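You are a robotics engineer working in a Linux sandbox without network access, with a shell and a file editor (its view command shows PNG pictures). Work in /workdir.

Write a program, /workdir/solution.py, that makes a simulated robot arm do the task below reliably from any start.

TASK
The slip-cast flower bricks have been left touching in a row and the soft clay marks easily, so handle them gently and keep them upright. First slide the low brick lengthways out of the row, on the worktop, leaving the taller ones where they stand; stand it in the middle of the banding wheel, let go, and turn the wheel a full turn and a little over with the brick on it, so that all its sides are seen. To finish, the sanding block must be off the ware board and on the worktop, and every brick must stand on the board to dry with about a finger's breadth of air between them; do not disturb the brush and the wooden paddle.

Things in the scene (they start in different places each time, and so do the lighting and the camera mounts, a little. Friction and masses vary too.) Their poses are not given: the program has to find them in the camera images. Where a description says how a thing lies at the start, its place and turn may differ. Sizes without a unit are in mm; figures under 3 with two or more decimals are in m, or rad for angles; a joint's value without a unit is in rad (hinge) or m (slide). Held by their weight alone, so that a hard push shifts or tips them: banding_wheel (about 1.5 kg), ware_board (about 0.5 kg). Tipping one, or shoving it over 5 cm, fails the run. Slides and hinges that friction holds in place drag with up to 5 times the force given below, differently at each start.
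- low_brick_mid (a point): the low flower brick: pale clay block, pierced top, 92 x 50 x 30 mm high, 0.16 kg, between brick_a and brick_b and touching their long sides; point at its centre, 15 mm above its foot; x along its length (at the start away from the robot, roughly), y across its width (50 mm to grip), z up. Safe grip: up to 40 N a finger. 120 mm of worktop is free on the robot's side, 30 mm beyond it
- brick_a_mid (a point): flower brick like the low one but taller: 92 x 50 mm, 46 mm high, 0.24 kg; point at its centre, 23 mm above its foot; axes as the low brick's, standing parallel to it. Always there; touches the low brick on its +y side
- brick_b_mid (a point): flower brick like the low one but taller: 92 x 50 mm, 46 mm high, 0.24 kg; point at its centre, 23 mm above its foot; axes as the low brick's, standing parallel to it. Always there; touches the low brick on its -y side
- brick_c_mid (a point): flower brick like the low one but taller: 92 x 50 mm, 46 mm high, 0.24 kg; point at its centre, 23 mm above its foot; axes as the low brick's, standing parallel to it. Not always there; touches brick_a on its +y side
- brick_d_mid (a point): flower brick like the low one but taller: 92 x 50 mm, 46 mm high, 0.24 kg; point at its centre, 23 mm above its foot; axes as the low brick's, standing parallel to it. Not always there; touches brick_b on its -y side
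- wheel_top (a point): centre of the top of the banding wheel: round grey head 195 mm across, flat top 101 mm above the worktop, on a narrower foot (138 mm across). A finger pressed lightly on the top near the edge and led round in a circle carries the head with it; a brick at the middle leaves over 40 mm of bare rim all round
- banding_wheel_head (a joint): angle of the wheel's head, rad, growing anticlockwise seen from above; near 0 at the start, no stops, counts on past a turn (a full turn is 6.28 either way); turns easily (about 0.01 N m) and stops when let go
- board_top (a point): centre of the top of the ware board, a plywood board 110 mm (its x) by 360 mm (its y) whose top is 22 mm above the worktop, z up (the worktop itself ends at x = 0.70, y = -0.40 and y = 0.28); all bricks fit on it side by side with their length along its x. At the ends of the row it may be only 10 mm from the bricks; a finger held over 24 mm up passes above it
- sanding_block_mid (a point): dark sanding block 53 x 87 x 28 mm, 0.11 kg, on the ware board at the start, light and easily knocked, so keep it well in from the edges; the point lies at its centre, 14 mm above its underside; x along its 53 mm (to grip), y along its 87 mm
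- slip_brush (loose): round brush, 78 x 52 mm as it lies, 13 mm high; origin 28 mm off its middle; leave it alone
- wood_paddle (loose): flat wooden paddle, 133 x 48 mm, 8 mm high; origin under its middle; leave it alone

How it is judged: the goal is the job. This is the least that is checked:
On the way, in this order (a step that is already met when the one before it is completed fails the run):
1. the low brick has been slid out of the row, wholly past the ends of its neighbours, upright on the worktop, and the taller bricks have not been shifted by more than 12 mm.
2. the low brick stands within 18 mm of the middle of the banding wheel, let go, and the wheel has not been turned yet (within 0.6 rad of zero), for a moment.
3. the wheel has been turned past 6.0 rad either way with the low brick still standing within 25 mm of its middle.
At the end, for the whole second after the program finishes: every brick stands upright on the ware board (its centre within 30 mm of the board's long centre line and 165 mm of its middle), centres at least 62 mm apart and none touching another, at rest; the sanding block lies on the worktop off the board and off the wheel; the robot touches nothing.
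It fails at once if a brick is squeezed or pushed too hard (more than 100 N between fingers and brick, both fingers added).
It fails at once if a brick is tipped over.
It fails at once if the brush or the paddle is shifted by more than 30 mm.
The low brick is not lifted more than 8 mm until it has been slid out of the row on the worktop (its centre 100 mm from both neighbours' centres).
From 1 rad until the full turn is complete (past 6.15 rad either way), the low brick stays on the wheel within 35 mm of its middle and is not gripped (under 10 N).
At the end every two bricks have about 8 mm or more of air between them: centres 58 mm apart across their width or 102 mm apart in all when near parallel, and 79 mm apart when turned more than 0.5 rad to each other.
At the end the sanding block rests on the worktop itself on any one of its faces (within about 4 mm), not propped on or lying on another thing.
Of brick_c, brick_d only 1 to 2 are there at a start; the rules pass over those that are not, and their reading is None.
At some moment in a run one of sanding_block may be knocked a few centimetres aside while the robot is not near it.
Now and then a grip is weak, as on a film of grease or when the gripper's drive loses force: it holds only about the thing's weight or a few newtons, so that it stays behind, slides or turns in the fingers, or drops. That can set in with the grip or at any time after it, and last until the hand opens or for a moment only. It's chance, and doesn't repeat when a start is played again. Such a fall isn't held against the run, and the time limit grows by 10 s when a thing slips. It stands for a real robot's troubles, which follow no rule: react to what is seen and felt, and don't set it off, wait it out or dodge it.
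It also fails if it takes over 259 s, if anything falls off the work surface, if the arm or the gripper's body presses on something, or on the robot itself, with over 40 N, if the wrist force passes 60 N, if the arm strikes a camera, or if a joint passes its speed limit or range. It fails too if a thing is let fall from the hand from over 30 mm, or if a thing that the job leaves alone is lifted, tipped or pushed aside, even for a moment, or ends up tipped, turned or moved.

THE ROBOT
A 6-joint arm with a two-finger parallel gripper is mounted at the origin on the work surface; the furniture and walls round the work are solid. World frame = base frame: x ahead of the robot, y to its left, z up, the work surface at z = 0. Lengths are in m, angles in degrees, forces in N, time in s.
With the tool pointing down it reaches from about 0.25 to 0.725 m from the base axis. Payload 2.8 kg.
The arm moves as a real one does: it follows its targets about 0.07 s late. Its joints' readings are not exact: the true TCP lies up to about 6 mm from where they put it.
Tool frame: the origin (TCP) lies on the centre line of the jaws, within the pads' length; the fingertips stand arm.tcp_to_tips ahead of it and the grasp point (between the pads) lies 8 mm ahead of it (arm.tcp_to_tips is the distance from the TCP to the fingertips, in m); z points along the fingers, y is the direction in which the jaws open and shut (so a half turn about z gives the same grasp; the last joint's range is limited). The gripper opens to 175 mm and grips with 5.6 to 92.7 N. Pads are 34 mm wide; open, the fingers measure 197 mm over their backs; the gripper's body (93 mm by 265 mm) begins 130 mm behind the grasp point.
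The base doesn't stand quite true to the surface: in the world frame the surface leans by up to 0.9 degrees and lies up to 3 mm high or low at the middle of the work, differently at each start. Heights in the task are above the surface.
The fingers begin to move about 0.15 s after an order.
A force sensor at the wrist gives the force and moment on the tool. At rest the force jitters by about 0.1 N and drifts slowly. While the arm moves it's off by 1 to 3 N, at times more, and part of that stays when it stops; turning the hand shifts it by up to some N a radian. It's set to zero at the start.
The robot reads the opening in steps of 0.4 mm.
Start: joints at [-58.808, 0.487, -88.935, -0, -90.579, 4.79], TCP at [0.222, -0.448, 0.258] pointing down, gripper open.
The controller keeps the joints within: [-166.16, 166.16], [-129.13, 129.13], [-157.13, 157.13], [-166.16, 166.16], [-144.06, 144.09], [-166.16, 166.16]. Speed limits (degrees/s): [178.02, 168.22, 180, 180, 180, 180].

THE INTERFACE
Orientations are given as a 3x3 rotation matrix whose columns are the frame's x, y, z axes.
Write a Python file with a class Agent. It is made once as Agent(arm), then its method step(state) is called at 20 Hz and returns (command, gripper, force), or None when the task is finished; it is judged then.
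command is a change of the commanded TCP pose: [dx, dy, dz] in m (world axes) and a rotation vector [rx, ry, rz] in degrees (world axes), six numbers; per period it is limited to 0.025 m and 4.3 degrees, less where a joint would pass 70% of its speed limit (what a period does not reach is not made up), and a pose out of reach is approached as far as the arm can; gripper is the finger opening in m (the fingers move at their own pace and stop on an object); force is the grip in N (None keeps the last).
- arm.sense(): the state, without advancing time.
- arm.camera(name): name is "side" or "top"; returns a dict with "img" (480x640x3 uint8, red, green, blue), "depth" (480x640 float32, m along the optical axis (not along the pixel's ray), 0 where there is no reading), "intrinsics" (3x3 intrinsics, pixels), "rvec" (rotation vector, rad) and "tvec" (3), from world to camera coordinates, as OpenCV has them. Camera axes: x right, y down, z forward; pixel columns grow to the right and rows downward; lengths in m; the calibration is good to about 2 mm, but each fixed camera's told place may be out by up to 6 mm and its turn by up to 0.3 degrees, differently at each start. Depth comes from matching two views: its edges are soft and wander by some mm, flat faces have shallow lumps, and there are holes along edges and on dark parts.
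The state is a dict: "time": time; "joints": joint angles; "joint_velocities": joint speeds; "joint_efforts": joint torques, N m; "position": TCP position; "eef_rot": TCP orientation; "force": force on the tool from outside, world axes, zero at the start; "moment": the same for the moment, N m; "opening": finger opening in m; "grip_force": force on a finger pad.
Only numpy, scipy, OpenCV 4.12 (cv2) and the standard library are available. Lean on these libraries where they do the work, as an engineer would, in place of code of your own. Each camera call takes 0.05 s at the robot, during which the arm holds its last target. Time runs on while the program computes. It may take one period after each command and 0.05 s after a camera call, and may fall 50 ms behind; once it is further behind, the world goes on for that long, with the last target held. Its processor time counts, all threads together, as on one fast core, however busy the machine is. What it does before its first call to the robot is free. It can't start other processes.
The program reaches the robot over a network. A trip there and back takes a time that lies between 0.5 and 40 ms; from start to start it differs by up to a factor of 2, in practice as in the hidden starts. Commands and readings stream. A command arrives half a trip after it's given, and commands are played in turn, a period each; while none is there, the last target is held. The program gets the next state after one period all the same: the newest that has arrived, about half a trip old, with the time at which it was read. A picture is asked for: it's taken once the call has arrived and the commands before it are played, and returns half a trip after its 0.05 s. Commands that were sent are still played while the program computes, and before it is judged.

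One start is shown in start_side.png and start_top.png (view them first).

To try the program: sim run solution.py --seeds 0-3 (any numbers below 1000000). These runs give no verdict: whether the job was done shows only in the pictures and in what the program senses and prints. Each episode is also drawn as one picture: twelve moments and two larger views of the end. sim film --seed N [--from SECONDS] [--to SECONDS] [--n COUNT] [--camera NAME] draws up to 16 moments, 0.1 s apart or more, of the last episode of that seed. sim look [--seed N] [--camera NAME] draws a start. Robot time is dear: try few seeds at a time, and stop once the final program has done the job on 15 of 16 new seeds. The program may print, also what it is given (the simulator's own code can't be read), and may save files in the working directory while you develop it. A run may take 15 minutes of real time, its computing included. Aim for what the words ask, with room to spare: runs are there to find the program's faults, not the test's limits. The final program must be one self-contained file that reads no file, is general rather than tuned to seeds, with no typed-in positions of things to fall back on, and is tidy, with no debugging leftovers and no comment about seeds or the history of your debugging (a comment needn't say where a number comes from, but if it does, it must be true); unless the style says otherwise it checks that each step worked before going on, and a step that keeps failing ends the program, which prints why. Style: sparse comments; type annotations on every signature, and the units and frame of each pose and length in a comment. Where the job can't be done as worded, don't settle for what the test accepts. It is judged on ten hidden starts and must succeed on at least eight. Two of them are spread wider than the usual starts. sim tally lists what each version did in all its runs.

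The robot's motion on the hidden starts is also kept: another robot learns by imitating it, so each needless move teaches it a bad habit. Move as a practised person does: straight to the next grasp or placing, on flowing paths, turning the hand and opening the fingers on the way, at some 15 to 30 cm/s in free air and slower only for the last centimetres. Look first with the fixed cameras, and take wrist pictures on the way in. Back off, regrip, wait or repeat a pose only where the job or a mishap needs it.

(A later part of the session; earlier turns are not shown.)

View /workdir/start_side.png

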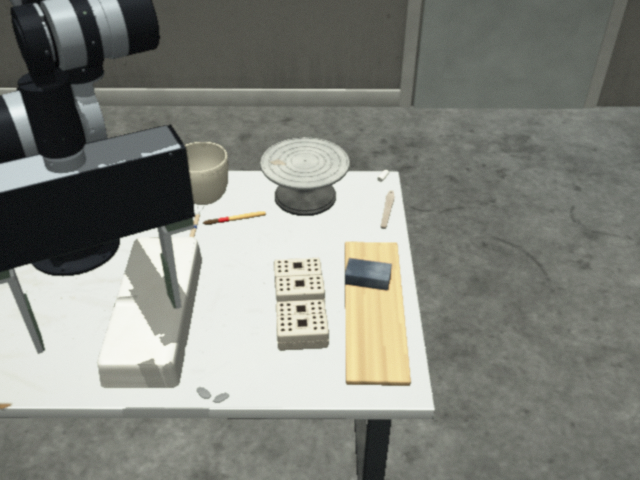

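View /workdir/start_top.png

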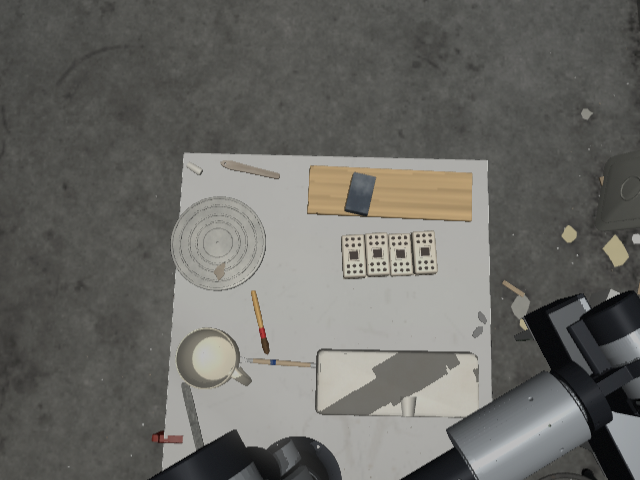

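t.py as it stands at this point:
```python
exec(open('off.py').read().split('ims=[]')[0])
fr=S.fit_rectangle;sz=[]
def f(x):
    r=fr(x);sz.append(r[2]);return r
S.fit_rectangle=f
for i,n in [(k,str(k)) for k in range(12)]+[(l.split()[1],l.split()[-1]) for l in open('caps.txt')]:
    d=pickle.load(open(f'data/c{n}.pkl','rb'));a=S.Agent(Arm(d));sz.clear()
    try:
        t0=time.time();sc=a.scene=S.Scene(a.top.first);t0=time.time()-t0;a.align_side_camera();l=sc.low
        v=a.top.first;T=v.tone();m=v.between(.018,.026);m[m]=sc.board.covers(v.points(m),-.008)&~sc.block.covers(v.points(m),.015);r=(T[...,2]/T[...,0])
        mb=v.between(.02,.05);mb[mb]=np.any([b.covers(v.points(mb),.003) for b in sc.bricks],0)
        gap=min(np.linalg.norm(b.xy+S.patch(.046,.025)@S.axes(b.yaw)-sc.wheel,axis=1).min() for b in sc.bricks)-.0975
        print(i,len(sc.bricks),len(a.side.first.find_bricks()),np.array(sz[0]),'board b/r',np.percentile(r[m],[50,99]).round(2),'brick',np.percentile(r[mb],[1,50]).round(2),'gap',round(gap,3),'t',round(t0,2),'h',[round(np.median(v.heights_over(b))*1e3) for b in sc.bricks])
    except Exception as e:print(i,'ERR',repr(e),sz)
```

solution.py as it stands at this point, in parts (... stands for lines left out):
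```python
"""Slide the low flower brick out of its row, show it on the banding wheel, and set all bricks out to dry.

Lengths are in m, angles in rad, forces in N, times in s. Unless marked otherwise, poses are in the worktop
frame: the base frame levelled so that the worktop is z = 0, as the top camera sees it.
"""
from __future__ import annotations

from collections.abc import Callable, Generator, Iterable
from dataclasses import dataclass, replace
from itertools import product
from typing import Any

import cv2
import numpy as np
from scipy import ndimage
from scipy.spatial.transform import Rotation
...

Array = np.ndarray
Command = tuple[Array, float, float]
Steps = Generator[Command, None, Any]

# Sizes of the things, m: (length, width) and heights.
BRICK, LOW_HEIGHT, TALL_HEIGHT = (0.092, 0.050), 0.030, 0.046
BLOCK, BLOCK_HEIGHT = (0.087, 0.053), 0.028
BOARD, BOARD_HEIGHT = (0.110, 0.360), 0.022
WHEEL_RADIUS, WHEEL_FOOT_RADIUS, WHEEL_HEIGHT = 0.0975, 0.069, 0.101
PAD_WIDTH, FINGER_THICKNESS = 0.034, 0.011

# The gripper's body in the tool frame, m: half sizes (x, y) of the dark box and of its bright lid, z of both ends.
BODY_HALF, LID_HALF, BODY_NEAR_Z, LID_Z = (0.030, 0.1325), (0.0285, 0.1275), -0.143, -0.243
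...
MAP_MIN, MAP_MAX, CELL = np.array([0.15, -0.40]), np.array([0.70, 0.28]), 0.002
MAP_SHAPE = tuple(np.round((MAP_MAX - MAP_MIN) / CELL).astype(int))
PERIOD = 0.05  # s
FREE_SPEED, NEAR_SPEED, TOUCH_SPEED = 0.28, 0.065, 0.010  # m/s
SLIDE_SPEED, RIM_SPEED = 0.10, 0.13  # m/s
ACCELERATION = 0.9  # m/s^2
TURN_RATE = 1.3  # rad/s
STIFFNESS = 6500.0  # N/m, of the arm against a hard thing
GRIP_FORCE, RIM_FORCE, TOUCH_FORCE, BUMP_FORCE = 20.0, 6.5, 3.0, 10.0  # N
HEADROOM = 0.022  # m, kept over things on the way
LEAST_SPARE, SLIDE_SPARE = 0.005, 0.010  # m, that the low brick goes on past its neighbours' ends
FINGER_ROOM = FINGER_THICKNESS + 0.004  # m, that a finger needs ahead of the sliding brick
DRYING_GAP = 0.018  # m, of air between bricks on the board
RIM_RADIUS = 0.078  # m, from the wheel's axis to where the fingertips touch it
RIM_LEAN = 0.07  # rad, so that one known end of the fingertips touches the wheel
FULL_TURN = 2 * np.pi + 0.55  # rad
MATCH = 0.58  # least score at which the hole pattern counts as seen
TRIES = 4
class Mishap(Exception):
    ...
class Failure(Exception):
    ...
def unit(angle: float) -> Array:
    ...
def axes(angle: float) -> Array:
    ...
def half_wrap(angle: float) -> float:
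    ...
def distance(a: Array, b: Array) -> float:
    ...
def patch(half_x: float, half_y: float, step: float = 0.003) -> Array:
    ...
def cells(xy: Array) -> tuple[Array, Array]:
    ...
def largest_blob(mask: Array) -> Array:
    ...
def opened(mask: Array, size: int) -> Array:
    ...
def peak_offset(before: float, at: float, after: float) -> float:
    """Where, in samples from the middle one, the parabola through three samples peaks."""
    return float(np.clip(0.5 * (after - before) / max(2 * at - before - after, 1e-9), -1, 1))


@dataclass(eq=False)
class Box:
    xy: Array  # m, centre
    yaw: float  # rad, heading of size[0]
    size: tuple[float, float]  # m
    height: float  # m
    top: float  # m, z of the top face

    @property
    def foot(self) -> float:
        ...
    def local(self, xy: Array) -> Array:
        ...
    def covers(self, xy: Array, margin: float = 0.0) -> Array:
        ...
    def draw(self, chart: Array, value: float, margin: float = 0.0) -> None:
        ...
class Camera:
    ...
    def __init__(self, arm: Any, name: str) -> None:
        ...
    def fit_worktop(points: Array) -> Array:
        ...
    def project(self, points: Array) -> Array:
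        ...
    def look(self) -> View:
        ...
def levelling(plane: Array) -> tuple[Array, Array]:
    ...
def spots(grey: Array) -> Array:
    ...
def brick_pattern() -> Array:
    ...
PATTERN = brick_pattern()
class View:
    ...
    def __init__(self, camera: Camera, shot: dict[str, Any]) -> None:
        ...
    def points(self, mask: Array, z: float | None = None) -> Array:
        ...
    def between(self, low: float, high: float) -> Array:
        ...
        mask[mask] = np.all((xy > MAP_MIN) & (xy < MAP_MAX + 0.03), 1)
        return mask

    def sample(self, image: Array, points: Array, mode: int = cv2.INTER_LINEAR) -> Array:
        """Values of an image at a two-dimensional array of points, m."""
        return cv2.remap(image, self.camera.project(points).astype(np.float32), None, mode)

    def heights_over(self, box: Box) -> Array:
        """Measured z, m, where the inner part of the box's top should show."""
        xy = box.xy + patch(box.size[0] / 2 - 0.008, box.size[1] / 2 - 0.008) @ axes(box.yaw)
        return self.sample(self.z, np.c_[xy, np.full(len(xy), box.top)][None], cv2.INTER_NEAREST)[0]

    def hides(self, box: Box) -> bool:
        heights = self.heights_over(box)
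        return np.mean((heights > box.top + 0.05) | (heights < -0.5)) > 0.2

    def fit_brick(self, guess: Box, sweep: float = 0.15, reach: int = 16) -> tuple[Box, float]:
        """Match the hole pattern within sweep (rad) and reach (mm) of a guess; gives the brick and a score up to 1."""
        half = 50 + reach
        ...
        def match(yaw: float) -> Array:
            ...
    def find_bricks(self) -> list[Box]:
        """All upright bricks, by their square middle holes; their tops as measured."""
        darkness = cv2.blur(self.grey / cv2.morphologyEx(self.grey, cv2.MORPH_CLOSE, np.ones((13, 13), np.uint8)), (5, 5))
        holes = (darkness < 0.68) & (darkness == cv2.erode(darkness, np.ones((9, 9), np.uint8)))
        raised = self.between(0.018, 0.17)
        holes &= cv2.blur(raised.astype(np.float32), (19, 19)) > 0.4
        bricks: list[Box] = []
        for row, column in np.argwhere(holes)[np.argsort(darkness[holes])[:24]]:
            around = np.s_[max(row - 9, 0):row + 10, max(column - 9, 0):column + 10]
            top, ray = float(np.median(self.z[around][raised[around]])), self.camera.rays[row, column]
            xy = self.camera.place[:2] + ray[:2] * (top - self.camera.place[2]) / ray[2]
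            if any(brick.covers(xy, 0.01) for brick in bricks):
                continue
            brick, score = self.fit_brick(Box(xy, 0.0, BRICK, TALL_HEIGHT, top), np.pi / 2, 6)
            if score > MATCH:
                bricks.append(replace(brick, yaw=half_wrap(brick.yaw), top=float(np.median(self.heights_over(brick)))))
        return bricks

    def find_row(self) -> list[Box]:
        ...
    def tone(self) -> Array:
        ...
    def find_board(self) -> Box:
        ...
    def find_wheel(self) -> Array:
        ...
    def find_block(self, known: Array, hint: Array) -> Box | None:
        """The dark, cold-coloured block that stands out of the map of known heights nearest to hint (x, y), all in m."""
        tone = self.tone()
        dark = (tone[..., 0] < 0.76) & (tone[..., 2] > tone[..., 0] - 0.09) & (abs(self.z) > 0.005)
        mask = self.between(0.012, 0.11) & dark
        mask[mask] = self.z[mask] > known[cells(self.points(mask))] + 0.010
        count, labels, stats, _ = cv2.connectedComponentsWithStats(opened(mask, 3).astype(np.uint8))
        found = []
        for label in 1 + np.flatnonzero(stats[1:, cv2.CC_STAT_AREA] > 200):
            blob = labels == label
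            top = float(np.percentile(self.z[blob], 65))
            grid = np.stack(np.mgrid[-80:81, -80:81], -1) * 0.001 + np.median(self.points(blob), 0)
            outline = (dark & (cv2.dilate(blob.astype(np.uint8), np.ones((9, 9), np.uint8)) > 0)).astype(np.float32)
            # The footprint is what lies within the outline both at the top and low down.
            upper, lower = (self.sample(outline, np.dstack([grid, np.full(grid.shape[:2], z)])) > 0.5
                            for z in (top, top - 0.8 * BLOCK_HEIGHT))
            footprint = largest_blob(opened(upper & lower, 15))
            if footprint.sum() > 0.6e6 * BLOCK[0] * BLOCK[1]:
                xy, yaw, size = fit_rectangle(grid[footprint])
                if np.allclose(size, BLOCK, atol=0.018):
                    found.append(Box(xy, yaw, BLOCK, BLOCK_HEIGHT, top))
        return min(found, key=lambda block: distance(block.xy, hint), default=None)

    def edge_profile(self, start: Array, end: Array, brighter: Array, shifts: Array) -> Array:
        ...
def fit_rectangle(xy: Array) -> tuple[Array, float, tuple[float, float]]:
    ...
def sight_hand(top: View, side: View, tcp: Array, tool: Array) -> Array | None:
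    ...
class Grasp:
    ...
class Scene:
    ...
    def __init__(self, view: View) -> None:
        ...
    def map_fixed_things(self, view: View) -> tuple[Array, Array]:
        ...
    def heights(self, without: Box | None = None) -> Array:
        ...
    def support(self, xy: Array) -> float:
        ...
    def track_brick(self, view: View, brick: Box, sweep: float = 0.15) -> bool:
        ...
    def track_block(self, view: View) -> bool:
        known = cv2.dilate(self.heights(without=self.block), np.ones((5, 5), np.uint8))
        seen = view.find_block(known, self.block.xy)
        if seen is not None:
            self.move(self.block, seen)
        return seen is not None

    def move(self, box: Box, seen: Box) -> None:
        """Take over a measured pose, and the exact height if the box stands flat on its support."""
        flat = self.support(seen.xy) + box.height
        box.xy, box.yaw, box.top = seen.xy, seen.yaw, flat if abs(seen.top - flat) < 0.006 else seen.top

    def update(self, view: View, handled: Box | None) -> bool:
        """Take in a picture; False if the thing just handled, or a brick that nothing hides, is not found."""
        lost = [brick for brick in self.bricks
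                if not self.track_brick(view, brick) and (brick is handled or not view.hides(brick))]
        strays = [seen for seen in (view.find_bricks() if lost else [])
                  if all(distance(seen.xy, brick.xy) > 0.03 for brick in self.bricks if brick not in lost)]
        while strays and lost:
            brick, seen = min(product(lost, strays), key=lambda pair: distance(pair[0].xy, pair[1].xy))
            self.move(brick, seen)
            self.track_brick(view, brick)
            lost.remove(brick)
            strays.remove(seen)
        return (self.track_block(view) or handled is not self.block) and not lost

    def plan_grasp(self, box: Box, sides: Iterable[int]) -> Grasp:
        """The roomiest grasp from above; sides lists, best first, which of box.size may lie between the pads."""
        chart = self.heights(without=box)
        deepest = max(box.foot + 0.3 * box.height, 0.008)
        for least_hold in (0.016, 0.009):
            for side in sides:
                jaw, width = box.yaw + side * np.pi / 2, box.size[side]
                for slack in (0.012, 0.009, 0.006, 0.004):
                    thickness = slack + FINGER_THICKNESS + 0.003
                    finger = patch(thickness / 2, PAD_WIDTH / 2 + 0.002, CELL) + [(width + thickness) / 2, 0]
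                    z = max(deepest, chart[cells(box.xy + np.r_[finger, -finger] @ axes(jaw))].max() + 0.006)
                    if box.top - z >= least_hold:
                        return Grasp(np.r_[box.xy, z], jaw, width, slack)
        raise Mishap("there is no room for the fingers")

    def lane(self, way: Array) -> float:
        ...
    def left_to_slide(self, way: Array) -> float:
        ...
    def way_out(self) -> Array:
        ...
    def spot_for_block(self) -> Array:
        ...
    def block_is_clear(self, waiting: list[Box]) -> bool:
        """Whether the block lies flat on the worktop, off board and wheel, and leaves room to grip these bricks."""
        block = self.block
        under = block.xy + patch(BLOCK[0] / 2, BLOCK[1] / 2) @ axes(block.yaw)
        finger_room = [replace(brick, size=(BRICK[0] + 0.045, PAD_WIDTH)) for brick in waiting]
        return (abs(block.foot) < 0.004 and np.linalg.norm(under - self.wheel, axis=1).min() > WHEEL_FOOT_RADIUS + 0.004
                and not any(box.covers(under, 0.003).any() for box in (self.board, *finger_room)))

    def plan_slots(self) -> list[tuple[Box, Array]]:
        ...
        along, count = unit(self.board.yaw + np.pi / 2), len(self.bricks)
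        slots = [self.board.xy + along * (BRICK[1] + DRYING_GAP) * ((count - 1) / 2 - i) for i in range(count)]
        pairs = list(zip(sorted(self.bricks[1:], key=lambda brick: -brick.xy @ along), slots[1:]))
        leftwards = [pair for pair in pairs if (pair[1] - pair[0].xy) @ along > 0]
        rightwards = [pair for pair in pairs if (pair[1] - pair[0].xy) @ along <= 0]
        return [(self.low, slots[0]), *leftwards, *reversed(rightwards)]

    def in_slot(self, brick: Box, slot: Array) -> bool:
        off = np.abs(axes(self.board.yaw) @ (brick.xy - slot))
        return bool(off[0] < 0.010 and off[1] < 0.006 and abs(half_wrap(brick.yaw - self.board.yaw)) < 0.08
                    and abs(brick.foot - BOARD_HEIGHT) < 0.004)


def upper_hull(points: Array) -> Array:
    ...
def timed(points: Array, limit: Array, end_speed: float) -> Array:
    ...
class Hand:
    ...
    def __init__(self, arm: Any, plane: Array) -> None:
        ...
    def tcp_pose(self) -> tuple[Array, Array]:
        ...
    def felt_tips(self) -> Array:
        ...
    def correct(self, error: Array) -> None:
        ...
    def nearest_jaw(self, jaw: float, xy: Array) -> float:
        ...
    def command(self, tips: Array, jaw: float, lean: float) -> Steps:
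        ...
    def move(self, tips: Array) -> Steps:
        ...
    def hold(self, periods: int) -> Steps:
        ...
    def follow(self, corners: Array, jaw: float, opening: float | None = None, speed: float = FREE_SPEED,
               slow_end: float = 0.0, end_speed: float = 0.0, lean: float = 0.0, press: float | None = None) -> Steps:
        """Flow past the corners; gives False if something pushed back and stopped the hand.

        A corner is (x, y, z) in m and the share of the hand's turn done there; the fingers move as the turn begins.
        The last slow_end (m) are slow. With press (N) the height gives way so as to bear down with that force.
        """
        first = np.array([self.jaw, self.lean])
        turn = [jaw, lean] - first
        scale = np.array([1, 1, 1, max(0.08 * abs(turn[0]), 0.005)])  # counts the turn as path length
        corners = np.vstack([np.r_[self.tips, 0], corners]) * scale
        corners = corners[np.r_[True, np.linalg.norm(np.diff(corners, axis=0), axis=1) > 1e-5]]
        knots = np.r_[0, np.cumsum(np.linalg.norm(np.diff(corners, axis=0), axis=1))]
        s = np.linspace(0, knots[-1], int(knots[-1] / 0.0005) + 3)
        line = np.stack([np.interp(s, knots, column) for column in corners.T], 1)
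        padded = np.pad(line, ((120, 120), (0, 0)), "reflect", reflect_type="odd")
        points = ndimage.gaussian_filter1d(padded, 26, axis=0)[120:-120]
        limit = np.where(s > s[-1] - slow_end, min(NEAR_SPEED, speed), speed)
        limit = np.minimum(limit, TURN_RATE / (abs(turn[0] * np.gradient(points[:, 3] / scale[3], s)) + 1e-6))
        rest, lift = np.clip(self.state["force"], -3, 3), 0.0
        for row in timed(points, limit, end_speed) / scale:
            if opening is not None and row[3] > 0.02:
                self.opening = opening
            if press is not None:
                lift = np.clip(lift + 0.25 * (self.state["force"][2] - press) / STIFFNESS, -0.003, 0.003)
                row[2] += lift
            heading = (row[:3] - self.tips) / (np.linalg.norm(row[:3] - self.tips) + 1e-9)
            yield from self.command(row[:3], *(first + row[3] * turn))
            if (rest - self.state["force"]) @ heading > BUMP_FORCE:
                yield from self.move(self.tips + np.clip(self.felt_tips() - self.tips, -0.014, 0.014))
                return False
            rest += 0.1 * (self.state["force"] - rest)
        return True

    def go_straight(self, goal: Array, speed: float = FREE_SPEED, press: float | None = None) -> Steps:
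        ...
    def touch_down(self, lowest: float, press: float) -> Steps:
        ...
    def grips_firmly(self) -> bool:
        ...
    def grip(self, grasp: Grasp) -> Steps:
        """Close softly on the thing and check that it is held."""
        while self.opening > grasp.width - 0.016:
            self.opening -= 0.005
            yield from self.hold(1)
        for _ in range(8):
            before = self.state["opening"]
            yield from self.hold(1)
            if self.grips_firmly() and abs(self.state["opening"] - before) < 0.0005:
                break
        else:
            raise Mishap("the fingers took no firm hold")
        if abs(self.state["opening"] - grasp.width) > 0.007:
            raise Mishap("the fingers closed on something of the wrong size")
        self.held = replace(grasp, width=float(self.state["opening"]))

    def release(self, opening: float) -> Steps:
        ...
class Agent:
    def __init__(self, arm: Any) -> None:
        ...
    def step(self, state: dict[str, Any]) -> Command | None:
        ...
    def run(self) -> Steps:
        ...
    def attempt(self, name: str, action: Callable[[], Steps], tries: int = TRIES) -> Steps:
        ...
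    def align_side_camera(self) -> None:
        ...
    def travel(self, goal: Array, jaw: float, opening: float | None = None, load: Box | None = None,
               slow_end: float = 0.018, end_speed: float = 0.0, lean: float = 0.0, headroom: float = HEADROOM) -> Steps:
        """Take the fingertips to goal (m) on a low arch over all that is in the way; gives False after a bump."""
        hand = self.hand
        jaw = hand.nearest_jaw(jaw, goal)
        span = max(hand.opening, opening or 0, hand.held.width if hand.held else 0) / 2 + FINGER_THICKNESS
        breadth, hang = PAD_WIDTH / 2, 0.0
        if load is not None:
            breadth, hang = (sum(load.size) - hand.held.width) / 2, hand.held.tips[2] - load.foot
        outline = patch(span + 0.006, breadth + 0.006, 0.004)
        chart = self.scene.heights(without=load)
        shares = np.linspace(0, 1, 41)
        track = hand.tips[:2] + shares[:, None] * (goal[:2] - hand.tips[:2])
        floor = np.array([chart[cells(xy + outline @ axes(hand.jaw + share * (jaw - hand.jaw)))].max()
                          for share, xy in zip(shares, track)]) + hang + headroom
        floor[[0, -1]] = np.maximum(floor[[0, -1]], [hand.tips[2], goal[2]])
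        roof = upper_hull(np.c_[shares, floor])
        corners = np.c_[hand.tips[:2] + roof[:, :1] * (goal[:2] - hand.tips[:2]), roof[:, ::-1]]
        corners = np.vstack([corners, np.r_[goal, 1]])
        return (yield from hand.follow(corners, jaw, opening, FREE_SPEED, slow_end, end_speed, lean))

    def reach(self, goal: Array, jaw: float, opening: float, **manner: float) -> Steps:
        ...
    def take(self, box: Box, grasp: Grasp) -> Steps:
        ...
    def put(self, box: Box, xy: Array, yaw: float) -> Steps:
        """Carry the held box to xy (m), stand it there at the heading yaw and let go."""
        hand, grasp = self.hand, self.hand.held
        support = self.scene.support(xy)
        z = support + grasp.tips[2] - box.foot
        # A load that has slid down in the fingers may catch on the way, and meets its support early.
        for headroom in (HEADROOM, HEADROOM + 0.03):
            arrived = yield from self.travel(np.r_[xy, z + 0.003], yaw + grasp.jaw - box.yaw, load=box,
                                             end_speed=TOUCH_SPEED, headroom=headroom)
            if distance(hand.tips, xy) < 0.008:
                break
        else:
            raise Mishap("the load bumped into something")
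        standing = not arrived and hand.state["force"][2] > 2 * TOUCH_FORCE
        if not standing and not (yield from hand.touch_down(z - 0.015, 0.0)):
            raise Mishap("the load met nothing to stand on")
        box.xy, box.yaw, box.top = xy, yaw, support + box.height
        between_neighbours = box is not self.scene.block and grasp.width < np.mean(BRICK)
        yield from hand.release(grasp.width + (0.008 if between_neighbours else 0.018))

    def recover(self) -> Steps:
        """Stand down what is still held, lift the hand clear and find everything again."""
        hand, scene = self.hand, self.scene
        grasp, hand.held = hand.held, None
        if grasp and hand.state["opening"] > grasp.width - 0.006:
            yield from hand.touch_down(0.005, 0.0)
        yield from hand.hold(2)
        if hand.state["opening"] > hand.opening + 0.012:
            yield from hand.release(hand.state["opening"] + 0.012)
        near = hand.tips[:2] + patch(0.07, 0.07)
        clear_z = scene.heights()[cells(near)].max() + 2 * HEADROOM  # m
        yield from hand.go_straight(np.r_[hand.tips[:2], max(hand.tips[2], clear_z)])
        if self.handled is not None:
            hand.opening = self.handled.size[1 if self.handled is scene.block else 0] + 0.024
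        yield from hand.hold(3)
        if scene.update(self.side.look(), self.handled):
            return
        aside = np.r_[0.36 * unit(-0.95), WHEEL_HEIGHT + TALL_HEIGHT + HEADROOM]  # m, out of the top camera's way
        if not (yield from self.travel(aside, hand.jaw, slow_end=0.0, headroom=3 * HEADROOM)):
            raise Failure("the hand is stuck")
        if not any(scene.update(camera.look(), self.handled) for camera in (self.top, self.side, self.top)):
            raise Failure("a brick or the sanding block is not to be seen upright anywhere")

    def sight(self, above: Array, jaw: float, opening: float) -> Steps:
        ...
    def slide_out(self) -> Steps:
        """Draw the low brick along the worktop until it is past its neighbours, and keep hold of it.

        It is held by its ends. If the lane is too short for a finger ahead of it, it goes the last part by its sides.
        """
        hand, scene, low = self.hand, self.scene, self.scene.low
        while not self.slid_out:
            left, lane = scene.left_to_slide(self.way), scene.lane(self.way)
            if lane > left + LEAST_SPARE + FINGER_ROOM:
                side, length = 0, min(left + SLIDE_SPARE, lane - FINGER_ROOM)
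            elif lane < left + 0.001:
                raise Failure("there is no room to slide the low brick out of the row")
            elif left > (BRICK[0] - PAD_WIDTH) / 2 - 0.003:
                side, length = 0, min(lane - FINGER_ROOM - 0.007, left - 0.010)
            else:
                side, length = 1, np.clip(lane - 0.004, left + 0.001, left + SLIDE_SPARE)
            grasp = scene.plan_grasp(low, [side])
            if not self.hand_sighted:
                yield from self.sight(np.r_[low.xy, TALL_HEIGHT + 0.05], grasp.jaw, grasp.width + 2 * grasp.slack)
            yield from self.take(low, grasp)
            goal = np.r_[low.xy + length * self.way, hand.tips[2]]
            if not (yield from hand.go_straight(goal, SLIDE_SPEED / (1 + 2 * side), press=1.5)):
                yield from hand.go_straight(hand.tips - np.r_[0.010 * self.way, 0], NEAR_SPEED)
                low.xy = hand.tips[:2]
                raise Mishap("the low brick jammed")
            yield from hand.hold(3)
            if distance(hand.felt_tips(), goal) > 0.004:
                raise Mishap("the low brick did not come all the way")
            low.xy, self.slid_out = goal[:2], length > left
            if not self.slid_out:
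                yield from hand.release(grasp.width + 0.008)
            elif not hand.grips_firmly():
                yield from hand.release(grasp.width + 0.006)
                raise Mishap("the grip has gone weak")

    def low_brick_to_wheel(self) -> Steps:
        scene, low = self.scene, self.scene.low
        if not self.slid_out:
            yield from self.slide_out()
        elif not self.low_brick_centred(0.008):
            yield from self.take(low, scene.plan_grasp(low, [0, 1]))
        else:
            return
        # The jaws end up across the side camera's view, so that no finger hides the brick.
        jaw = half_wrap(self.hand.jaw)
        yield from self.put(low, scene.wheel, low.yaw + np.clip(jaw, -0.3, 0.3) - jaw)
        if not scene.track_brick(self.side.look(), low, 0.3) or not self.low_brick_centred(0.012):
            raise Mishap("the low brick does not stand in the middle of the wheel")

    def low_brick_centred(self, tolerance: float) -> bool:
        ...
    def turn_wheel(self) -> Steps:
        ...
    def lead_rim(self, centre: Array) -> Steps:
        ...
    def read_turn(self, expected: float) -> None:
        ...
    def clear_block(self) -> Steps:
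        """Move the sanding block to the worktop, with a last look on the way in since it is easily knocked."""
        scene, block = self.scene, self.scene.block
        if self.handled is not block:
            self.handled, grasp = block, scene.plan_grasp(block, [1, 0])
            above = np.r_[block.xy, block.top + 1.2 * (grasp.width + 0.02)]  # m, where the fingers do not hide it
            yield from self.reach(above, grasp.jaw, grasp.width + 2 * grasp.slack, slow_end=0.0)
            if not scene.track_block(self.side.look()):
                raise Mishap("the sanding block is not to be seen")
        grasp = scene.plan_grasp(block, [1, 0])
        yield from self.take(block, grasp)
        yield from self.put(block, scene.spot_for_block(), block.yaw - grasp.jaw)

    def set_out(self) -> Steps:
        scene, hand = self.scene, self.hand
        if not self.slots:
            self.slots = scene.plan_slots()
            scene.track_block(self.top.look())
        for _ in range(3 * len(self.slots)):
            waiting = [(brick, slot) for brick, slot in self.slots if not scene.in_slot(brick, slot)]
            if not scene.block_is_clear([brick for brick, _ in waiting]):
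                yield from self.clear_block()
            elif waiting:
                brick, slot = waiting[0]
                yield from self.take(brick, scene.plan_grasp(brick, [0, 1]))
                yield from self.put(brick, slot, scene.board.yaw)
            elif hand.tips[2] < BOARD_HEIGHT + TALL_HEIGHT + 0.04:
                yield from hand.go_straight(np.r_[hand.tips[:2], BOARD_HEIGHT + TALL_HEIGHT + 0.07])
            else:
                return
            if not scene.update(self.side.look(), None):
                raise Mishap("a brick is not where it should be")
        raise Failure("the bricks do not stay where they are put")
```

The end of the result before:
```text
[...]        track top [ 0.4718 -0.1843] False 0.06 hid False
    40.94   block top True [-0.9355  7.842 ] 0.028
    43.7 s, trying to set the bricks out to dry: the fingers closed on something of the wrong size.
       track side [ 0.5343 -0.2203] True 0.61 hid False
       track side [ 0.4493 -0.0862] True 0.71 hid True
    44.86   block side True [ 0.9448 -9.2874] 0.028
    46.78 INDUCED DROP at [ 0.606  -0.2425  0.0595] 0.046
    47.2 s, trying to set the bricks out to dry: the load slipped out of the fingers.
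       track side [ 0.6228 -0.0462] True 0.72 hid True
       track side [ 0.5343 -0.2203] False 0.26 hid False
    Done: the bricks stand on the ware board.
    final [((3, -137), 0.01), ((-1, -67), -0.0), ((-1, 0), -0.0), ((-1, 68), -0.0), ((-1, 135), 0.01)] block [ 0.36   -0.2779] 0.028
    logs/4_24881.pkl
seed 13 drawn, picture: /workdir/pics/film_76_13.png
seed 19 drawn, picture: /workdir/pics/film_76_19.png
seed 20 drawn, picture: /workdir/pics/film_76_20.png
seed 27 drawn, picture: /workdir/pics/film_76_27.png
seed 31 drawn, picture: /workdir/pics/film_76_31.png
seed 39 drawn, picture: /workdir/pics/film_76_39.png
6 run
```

```bash
cd /workdir; sim film --seed 13 --from 43.3 --to 49.3 --n 12 --camera side; python3 - <<'E'
import pickle,glob,cv2,numpy as np
r=[]
for f,t in(('0_26177',22),('2_23443',22),('4_24881',38)):
    L=pickle.load(open(f'logs/{f}.pkl','rb'))
    V=[v for v in L['views'] if v[0]>t][:4];V+=V[-1:]*(4-len(V))
    r.append(np.hstack([cv2.resize(v[2]['img'][150:390,210:470,::-1],None,fx=1.8,fy=1.8,interpolation=2) for v in V]))
cv2.imwrite('a.png',np.vstack(r))
E
```

View /workdir/a.png

View /workdir/pics/film_76_13.png

```text
picture: /workdir/pics/part_2_13.png
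```

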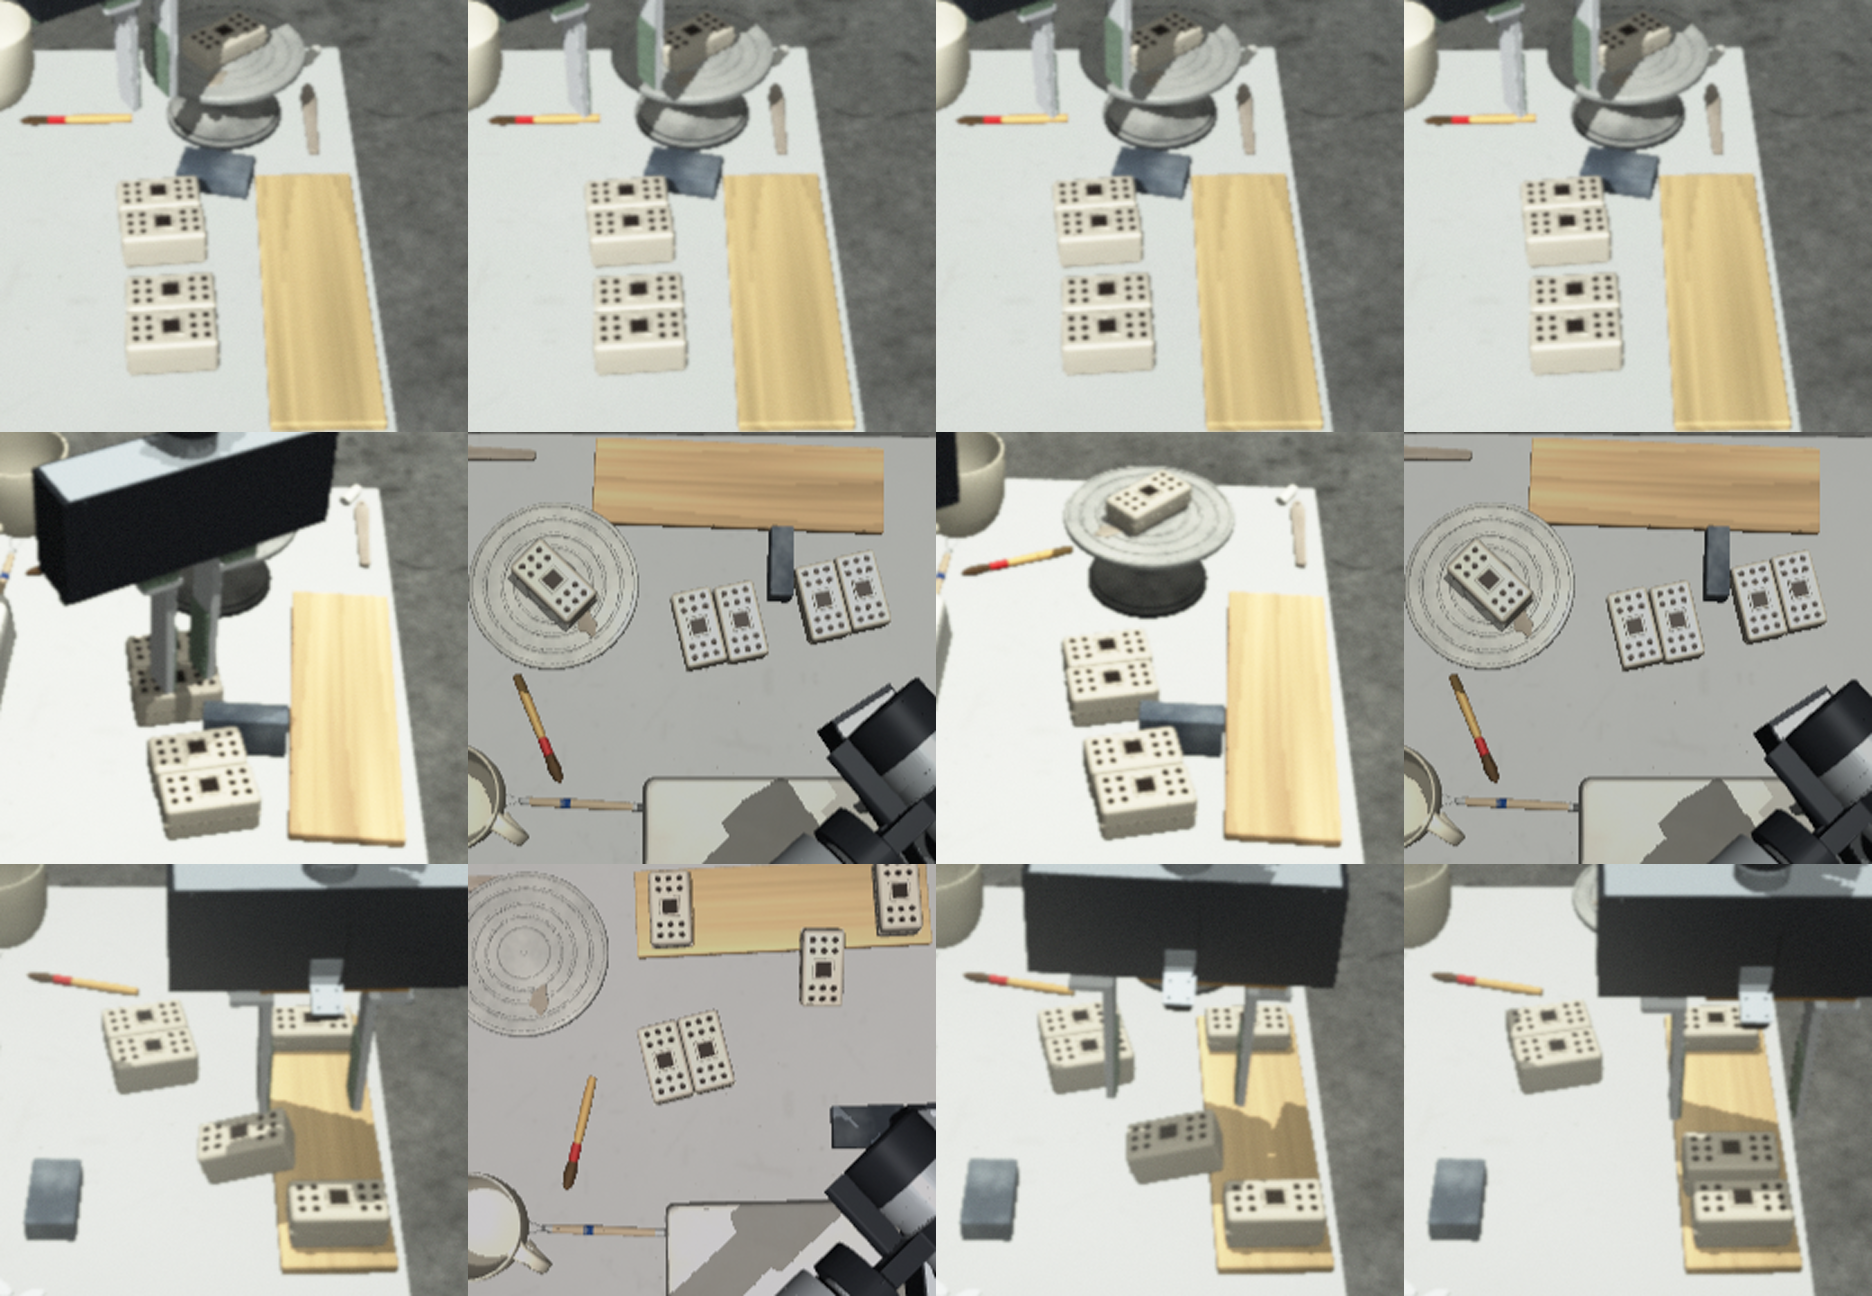

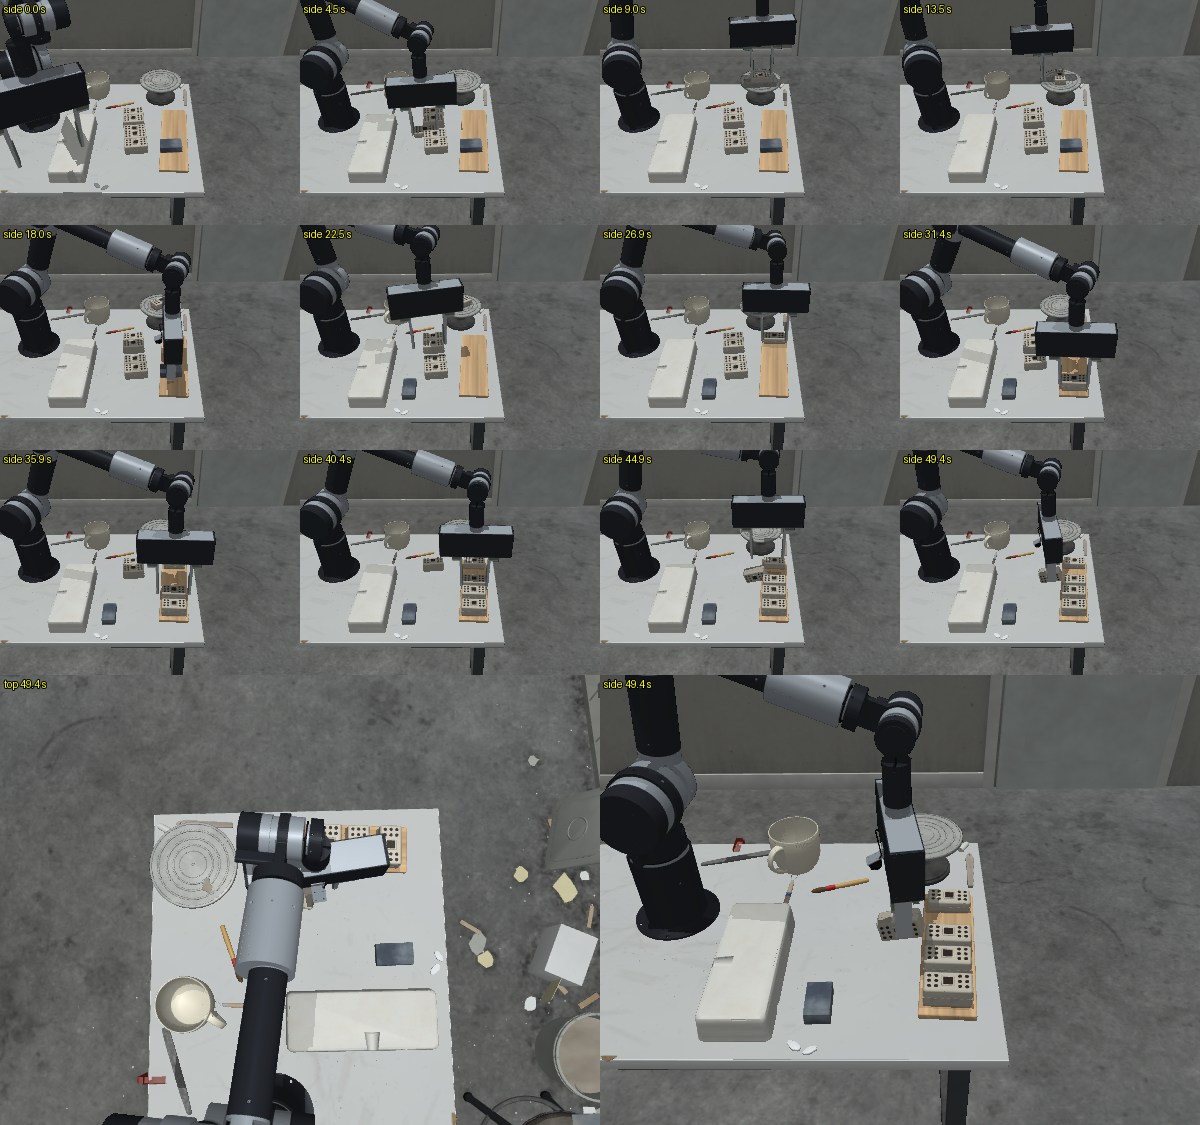

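```bash
cd /workdir; python3 - <<'E'
exec(open('ed.py').read())
rep("    top: float  # m, z of the top face\n","    top: float  # m, z of the top face\n    pitched: bool = False  # whether one end is propped up\n")
rep("BLOCK, BLOCK_HEIGHT = (0.087, 0.053), 0.028","BLOCK_FACES = (((0.087, 0.053), 0.028), ((0.087, 0.028), 0.053), ((0.053, 0.028), 0.087))")
rep('''                bricks.append(replace(brick, yaw=half_wrap(brick.yaw), top=float(np.median(self.heights_over(brick)))))
''','''                heights = self.heights_over(brick)
                quarter = heights.shape[1] // 4
                rise = np.median(heights[:, :quarter]) - np.median(heights[:, -quarter:])
                bricks.append(Box(brick.xy, half_wrap(brick.yaw), BRICK, TALL_HEIGHT, float(np.median(heights)),
                                  pitched=bool(abs(rise) > 0.007)))
''')
sect("    def heights_over","    def hides",'''    def heights_over(self, box: Box) -> Array:
        """Measured z, m, where the inner part of the box's top should show; its length runs along the rows."""
        along, across = np.meshgrid(*(np.linspace(-1, 1, 20) * (side / 2 - 0.008) for side in box.size))
        xy = box.xy + np.dstack([along, across]) @ axes(box.yaw)
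        return self.sample(self.z, np.dstack([xy, np.full(along.shape, box.top)]), cv2.INTER_NEAREST)

''')
rep("top - 0.8 * BLOCK_HEIGHT))","top - 0.022))")
sect("            if footprint.sum() > 0.6e6","        return min(found, key",'''            if footprint.sum() < 900:
                continue
            xy, yaw, seen_size = fit_rectangle(grid[footprint])
            for size, height in BLOCK_FACES:
                block = Box(xy, yaw, size, height, top)
                on_top = np.mean(abs(self.heights_over(block) - top) < 0.012)
                if np.allclose(seen_size, size, atol=0.016) and top > height - 0.006 and on_top > 0.6:
                    found.append(block)
                    break
''')
rep("mask = self.between(0.012, 0.11) & dark","mask = self.between(0.012, 0.115) & dark")
rep('''            self.move(self.block, seen)
''','''            self.block.size, self.block.height = seen.size, seen.height
            self.move(self.block, seen)
''')
sect("        flat = self.support(seen.xy)","    def update",'''        box.xy, box.yaw, box.top, box.pitched = seen.xy, seen.yaw, seen.top, seen.pitched
        if self.stands_flat(box):
            box.top = self.support(box.xy) + box.height

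    def stands_flat(self, box: Box) -> bool:
        return not box.pitched and abs(box.foot - self.support(box.xy)) < 0.005

''')
sect("    def plan_grasp","    def lane",'''    def plan_grasp(self, box: Box, sides: tuple[int, ...] = ()) -> Grasp | None:
        """The roomiest grasp from above; sides lists, best first, which of box.size may lie between the pads."""
        sides = sides or ((1, 0) if box is self.block or box.pitched else (0, 1))
        slacks = (0.012, 0.009, 0.006, 0.004) if self.stands_flat(box) else (0.020, 0.014, 0.009)
        chart = self.heights(without=box)
        deepest = max(box.foot + 0.3 * box.height, 0.008)
        for least_hold, side, slack in product((0.016, 0.009), sides, slacks):
            jaw, width = box.yaw + side * np.pi / 2, box.size[side]
            thickness = slack + FINGER_THICKNESS + 0.003
            finger = patch(thickness / 2, PAD_WIDTH / 2 + 0.002, CELL) + [(width + thickness) / 2, 0]
            z = max(deepest, chart[cells(box.xy + np.r_[finger, -finger] @ axes(jaw))].max() + 0.006)
            if box.top - z >= least_hold:
                return Grasp(np.r_[box.xy, z], jaw, width, slack)
        return None

''')
rep("Callable, Generator, Iterable","Callable, Generator")
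rep("patch(BLOCK[0] / 2, BLOCK[1] / 2)","patch(block.size[0] / 2, block.size[1] / 2)")
rep('''    def in_slot(''','''    def can_move(self, brick: Box, slot: Array) -> bool:
        """Whether the brick can be gripped and nothing else stands on its place, slot (x, y) in m."""
        place = slot + patch(BRICK[0] / 2 + FINGER_ROOM, BRICK[1] / 2 + 0.002) @ axes(self.board.yaw)
        others = [box for box in (*self.bricks, self.block) if box is not brick and box.top > BOARD_HEIGHT + 0.01]
        return not any(box.covers(place).any() for box in others) and self.plan_grasp(brick) is not None

    def in_slot(''')
rep("                    and abs(brick.foot - BOARD_HEIGHT) < 0.004)","                    and self.stands_flat(brick))")
rep('''        if abs(self.state["opening"] - grasp.width) > 0.007:''','''        if not -0.007 < self.state["opening"] - grasp.width < 0.016:''')
rep('''width=float(self.state["opening"]))''','''width=min(grasp.width, float(self.state["opening"])))''')
rep('''               slow_end: float = 0.0, end_speed: float = 0.0, lean: float = 0.0, press: float | None = None) -> Steps:''','''               slow_end: float = 0.0, slow_speed: float = NEAR_SPEED, end_speed: float = 0.0, lean: float = 0.0,
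               press: float | None = None) -> Steps:''')
rep("min(NEAR_SPEED, speed), speed)","slow_speed, speed)")
rep('''               slow_end: float = 0.018, end_speed: float = 0.0, lean: float = 0.0, headroom: float = HEADROOM) -> Steps:''','''               headroom: float = HEADROOM, slow_end: float = 0.018, **manner: float) -> Steps:''')
rep("opening, FREE_SPEED, slow_end, end_speed, lean))","opening, slow_end=slow_end, **manner))")
sect("    def take(","    def put(",'''    def grasp_for(self, box: Box, sides: tuple[int, ...] = ()) -> Grasp:
        grasp = self.scene.plan_grasp(box, sides)
        if grasp is None:
            raise Mishap("there is no room for the fingers")
        return grasp

    def take(self, box: Box, grasp: Grasp) -> Steps:
        self.handled = box
        manner = {} if self.scene.stands_flat(box) else {"slow_end": 0.05, "slow_speed": NEAR_SPEED / 2}
        yield from self.reach(grasp.tips, grasp.jaw, grasp.width + 2 * grasp.slack, **manner)
        yield from self.hand.grip(grasp)

''')
rep('''        support = self.scene.support(xy)
''','''        support = self.scene.support(xy)
        sag = 0.0 if self.scene.stands_flat(box) else 0.015  # m, that a corner of a tilted load may hang lower
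''')
rep("(HEADROOM, HEADROOM + 0.03):","(HEADROOM + sag, HEADROOM + sag + 0.03):")
rep("np.r_[xy, z + 0.003]","np.r_[xy, z + sag + 0.003]")
rep("box.xy, box.yaw, box.top = xy, yaw, support + box.height","box.xy, box.yaw, box.top, box.pitched = xy, yaw, support + box.height, False")
rep("        if scene.update(self.side.look(), self.handled):\n","        if scene.update(self.side.look(), self.handled) and all(map(scene.stands_flat, scene.bricks)):\n")
rep("if not self.track_brick(view, brick) and (brick is handled or not view.hides(brick))]","if not (self.stands_flat(brick) and self.track_brick(view, brick))\n                and (brick is handled or not view.hides(brick))]")
rep("scene.plan_grasp(low, [side])","self.grasp_for(low, (side,))")
rep("scene.plan_grasp(low, [0, 1])","self.grasp_for(low)")
rep("block, scene.plan_grasp(block, [1, 0])","block, self.grasp_for(block)")
rep("grasp = scene.plan_grasp(block, [1, 0])","grasp = self.grasp_for(block)")
sect("    def set_out",None,'''    def set_out(self) -> Steps:
        """Move whatever is not yet in its place, looking the work over each time the fingers let go."""
        scene, hand = self.scene, self.hand
        if not self.slots:
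            self.slots = scene.plan_slots()
            scene.track_block(self.top.look())
        clear_z = BOARD_HEIGHT + TALL_HEIGHT + 0.05  # m
        for _ in range(3 * len(self.slots)):
            waiting = [(brick, slot) for brick, slot in self.slots if not scene.in_slot(brick, slot)]
            block_clear = scene.block_is_clear([brick for brick, _ in waiting])
            if not block_clear and scene.plan_grasp(scene.block):
                yield from self.clear_block()
            elif move := next((pair for pair in waiting if scene.can_move(*pair)), None):
                brick, slot = move
                yield from self.take(brick, self.grasp_for(brick))
                yield from self.put(brick, slot, scene.board.yaw)
            elif hand.tips[2] < clear_z:
                yield from hand.go_straight(np.r_[hand.tips[:2], clear_z + 0.01])
                yield from hand.hold(2)
            elif waiting or not block_clear:
                raise Failure(f"there is no room to move {'a brick' if waiting else 'the sanding block'} to its place")
            else:
                return
            if not scene.update(self.side.look(), None):
                raise Mishap("a brick is not where it should be")
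        raise Failure("the bricks do not stay where they are put")
''')
save()
E
python3 t.py | grep -c ERR; rm logs/*; cat solution.py tail.py drop.py > dbg2.py; sim run dbg2.py --seeds 20,13,31,39,41,44 | grep -v -E "grip op|touch_down True|turn exp|True .* hid"
```

```text
1
seed 20: ran (29.82 s, 1.55 s of it while the program computed)
  peaks (forces smoothed over 0.04 s; joint_speed as a share of its limit): {'wrist_N': 13.7, 'joint_speed': 0.49}
  printed:
    2.48 sight [-0.0042 -0.0039  0.0003]
    5.08 INDUCED DROP at [ 0.3735 -0.1749  0.0119] 0.03
    5.5 s, trying to stand the low brick on the wheel: the load slipped out of the fingers.
    20.23 INDUCED DROP at [ 0.5545 -0.0578  0.0763] 0.028
    20.7 s, trying to set the bricks out to dry: the load slipped out of the fingers.
    21.52   block side True [-92.5263  94.1288] 0.04232463985681534
    23.81 INDUCED DROP at [0.5596 0.0827 0.132 ] 0.03
    24.3 s, trying to set the bricks out to dry: the load slipped out of the fingers.
       track top [0.5412 0.1192] False 0.21 hid False
    27.39   block top False [0. 0.] 0.04057755321264267
       track side [0.5412 0.1192] False 0.22 hid False
       track top [0.5412 0.1192] False 0.21 hid False
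    27.39   block top True [-8.1376 -1.8595] 0.04755866527557373
    Stopped: a brick or the sanding block is not to be seen upright anywhere.
    final [((-148, -77), 0.06), ((-149, -27), 0.06), ((-158, 75), 0.07), ((-164, 125), 0.08), ((-86, 310), 0.67)] block [0.5153 0.0159] 0.048
    logs/0_26177.pkl
seed 13: ran (66.83 s, 3.38 s of it while the program computed)
  peaks (forces smoothed over 0.04 s; joint_speed as a share of its limit): {'wrist_N': 33.98, 'joint_speed': 0.52}
  printed:
    2.55 sight [0.0018 0.0018 0.0027]
    21.29   block side True [7.2754 6.8054] 0.028
    26.93   block side True [-6.6885 -7.1178] 0.028
    34.78 INDUCED DROP at [ 0.5627 -0.1901  0.0578] 0.046
    35.23 follow BUMP [ 0.6008 -0.2033  0.0537] [-10.9254   3.6457  34.5657]
    43.34 INDUCED DROP at [ 0.495  -0.0222  0.0799] 0.046
    43.7 s, trying to set the bricks out to dry: the load slipped out of the fingers.
       track side [0.431  0.0048] False 0.12 hid False
    51.5 s, trying to set the bricks out to dry: the fingers took no firm hold.
    54.52   block top True [ 16.8689 -37.2614] 0.028
    56.88 follow BUMP [ 0.4912 -0.1032  0.055 ] [-9.0857  3.119  26.5327]
    56.9 s, trying to set the bricks out to dry: the fingers bumped into something.
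    61.83 follow BUMP [ 0.4944 -0.1029  0.0551] [-8.8581  2.1049 19.895 ]
    61.8 s, trying to set the bricks out to dry: the fingers bumped into something.
    Stopped: a brick or the sanding block is not to be seen upright anywhere.
    final [((0, -137), -0.0), ((-1, -64), 0.0), ((0, 0), -0.0), ((-106, 33), 0.17), ((2, 137), -0.01)] block [ 0.3702 -0.3184] 0.028
    logs/3_26427.pkl
seed 31: ran (41.19 s, 1.86 s of it while the program computed)
  peaks (forces smoothed over 0.04 s; joint_speed as a share of its limit): {'wrist_N': 16.16, 'joint_speed': 0.45}
  printed:
    2.39 sight [0.0033 0.0036 0.0033]
    6.24 INDUCED DROP at [ 0.4525 -0.0221  0.1346] 0.03
    6.7 s, trying to stand the low brick on the wheel: the load slipped out of the fingers.
       track side [ 0.3748 -0.2171] False 0.1 hid False
    21.25 INDUCED DROP at [ 0.5497 -0.1261  0.0764] 0.028
    21.7 s, trying to set the bricks out to dry: the load slipped out of the fingers.
    22.25   block side False [0. 0.] 0.05
    23.78   block top True [ -95.6698 -106.8975] 0.06180238723754883
    31.72   block side True [  2.7257 -15.7733] 0.028
    35.06 INDUCED DROP at [0.5449 0.0398 0.132 ] 0.03
    35.5 s, trying to set the bricks out to dry: the load slipped out of the fingers.
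       track side [0.4905 0.0683] False 0.18 hid False
    36.06   block side True [-31.8455  -9.5331] 0.028
       track top [0.4905 0.0683] False 0.24 hid False
    38.69   block top False [0. 0.] 0.028
       track side [0.4905 0.0683] False 0.19 hid False
       track top [0.4905 0.0683] False 0.23 hid False
    38.69   block top False [0. 0.] 0.028
    Stopped: a brick or the sanding block is not to be seen upright anywhere.
    final [((-129, -150), 0.27), ((-144, -102), 0.27), ((-172, -6), 0.25), ((-182, 44), 0.27), ((-149, 208), 0.86)] block [ 0.3337 -0.3039] 0.028
    logs/1_23443.pkl
seed 39: ran (67.59 s, 1.74 s of it while the program computed)
  peaks (forces smoothed over 0.04 s; joint_speed as a share of its limit): {'wrist_N': 42.82, 'joint_speed': 0.55}
  printed:
    2.46 sight [-0.0009 -0.0006  0.0003]
    20.61   block side True [8.0784 1.8473] 0.028
    24.49 INDUCED DROP at [ 0.6095 -0.0116  0.1126] 0.03
    24.9 s, trying to set the bricks out to dry: the load slipped out of the fingers.
       track side [0.5572 0.1163] False 0.23 hid False
    25.79   block side True [-7.5399 -0.6423] 0.028
    36.64 INDUCED DROP at [ 0.5187 -0.2039  0.0575] 0.046
    37.0 s, trying to set the bricks out to dry: the load slipped out of the fingers.
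       track side [ 0.4719 -0.1844] False 0.12 hid False
       track top [ 0.4719 -0.1844] False 0.04 hid False
    40.01   block top True [-1.3592  7.1274] 0.028
    44.83 INDUCED DROP at [ 0.6142 -0.2455  0.0717] 0.046
    45.28 follow BUMP [ 0.6256 -0.2488  0.0616] [-13.2469   7.1739  43.065 ]
       track side [ 0.6277 -0.2493] False 0.26 hid False
    45.63   block side True [ 2.0664 -6.4657] 0.028
    Done: the bricks stand on the ware board.
    final [((3, -138), 0.01), ((-1, -68), -0.0), ((-1, 0), -0.0), ((-1, 68), -0.0), ((-1, 135), 0.01)] block [ 0.3591 -0.2783] 0.028
    logs/2_24881.pkl
seed 41: ran (42.83 s, 0.47 s of it while the program computed)
  peaks (forces smoothed over 0.04 s; joint_speed as a share of its limit): {'wrist_N': 36.13, 'joint_speed': 0.51}
  printed:
    2.33 sight [-0.0069  0.003   0.0018]
    5.3 s, trying to stand the low brick on the wheel: the grip has gone weak.
    21.25 INDUCED DROP at [ 0.5714 -0.129   0.0726] 0.028
    21.7 s, trying to set the bricks out to dry: the load slipped out of the fingers.
    22.25   block side True [-51.677  41.351] 0.0600060373544693
    28.2 s, trying to set the bricks out to dry: there is no room for the fingers.
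    32.99   block side False [0. 0.] 0.05966371297836304
    35.9 INDUCED DROP at [ 0.5621 -0.283   0.0578] 0.046
    36.35 follow BUMP [ 0.6125 -0.2682  0.059 ] [-12.1468  -1.3399  34.7309]
    37.1 follow BUMP [ 0.6189 -0.264   0.0552] [-8.9572  1.7931 37.3511]
    37.4   block side False [0. 0.] 0.05966371297836304
    40.51   block side False [0. 0.] 0.05966371297836304
    41.36   block side False [0. 0.] 0.05966371297836304
    Stopped: there is no room to move a brick to its place.
    final [((-1, -136), 0.0), ((-1, -70), -0.0), ((-155, -30), 0.04), ((-158, 21), 0.04), ((-1, 137), -0.03)] block [ 0.5479 -0.1107] 0.06
    logs/4_23825.pkl
seed 44: stopped at 40.83 s: the force at the wrist passed 60 N (40.83 s, 0.46 s of it while the program computed)
  peaks (forces smoothed over 0.04 s; joint_speed as a share of its limit): {'wrist_N': 66.36, 'joint_speed': 0.54}
  printed:
    2.52 sight [ 0.003   0.0015 -0.0027]
    16.67   block side True [-25.6941 -39.1944] 0.05
    20.7   block side True [ 8.8837 -0.9731] 0.028
    26.08   block side True [-7.1073  0.2623] 0.028
    33.8 s, trying to set the bricks out to dry: the load slipped out of the fingers.
    36.71 INDUCED DROP at [ 0.61   -0.2923  0.0575] 0.046
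    37.16 follow BUMP [ 0.6283 -0.2968  0.0488] [-13.4694   1.1963  40.2233]
    40.4 INDUCED DROP at [ 0.5557 -0.1412  0.0769] 0.046
seed 13 drawn, picture: /workdir/pics/film_82_13.png
seed 20 drawn, picture: /workdir/pics/film_82_20.png
seed 31 drawn, picture: /workdir/pics/film_82_31.png
seed 39 drawn, picture: /workdir/pics/film_82_39.png
seed 41 drawn, picture: /workdir/pics/film_82_41.png
seed 44 drawn, picture: /workdir/pics/film_82_44.png
6 run
```

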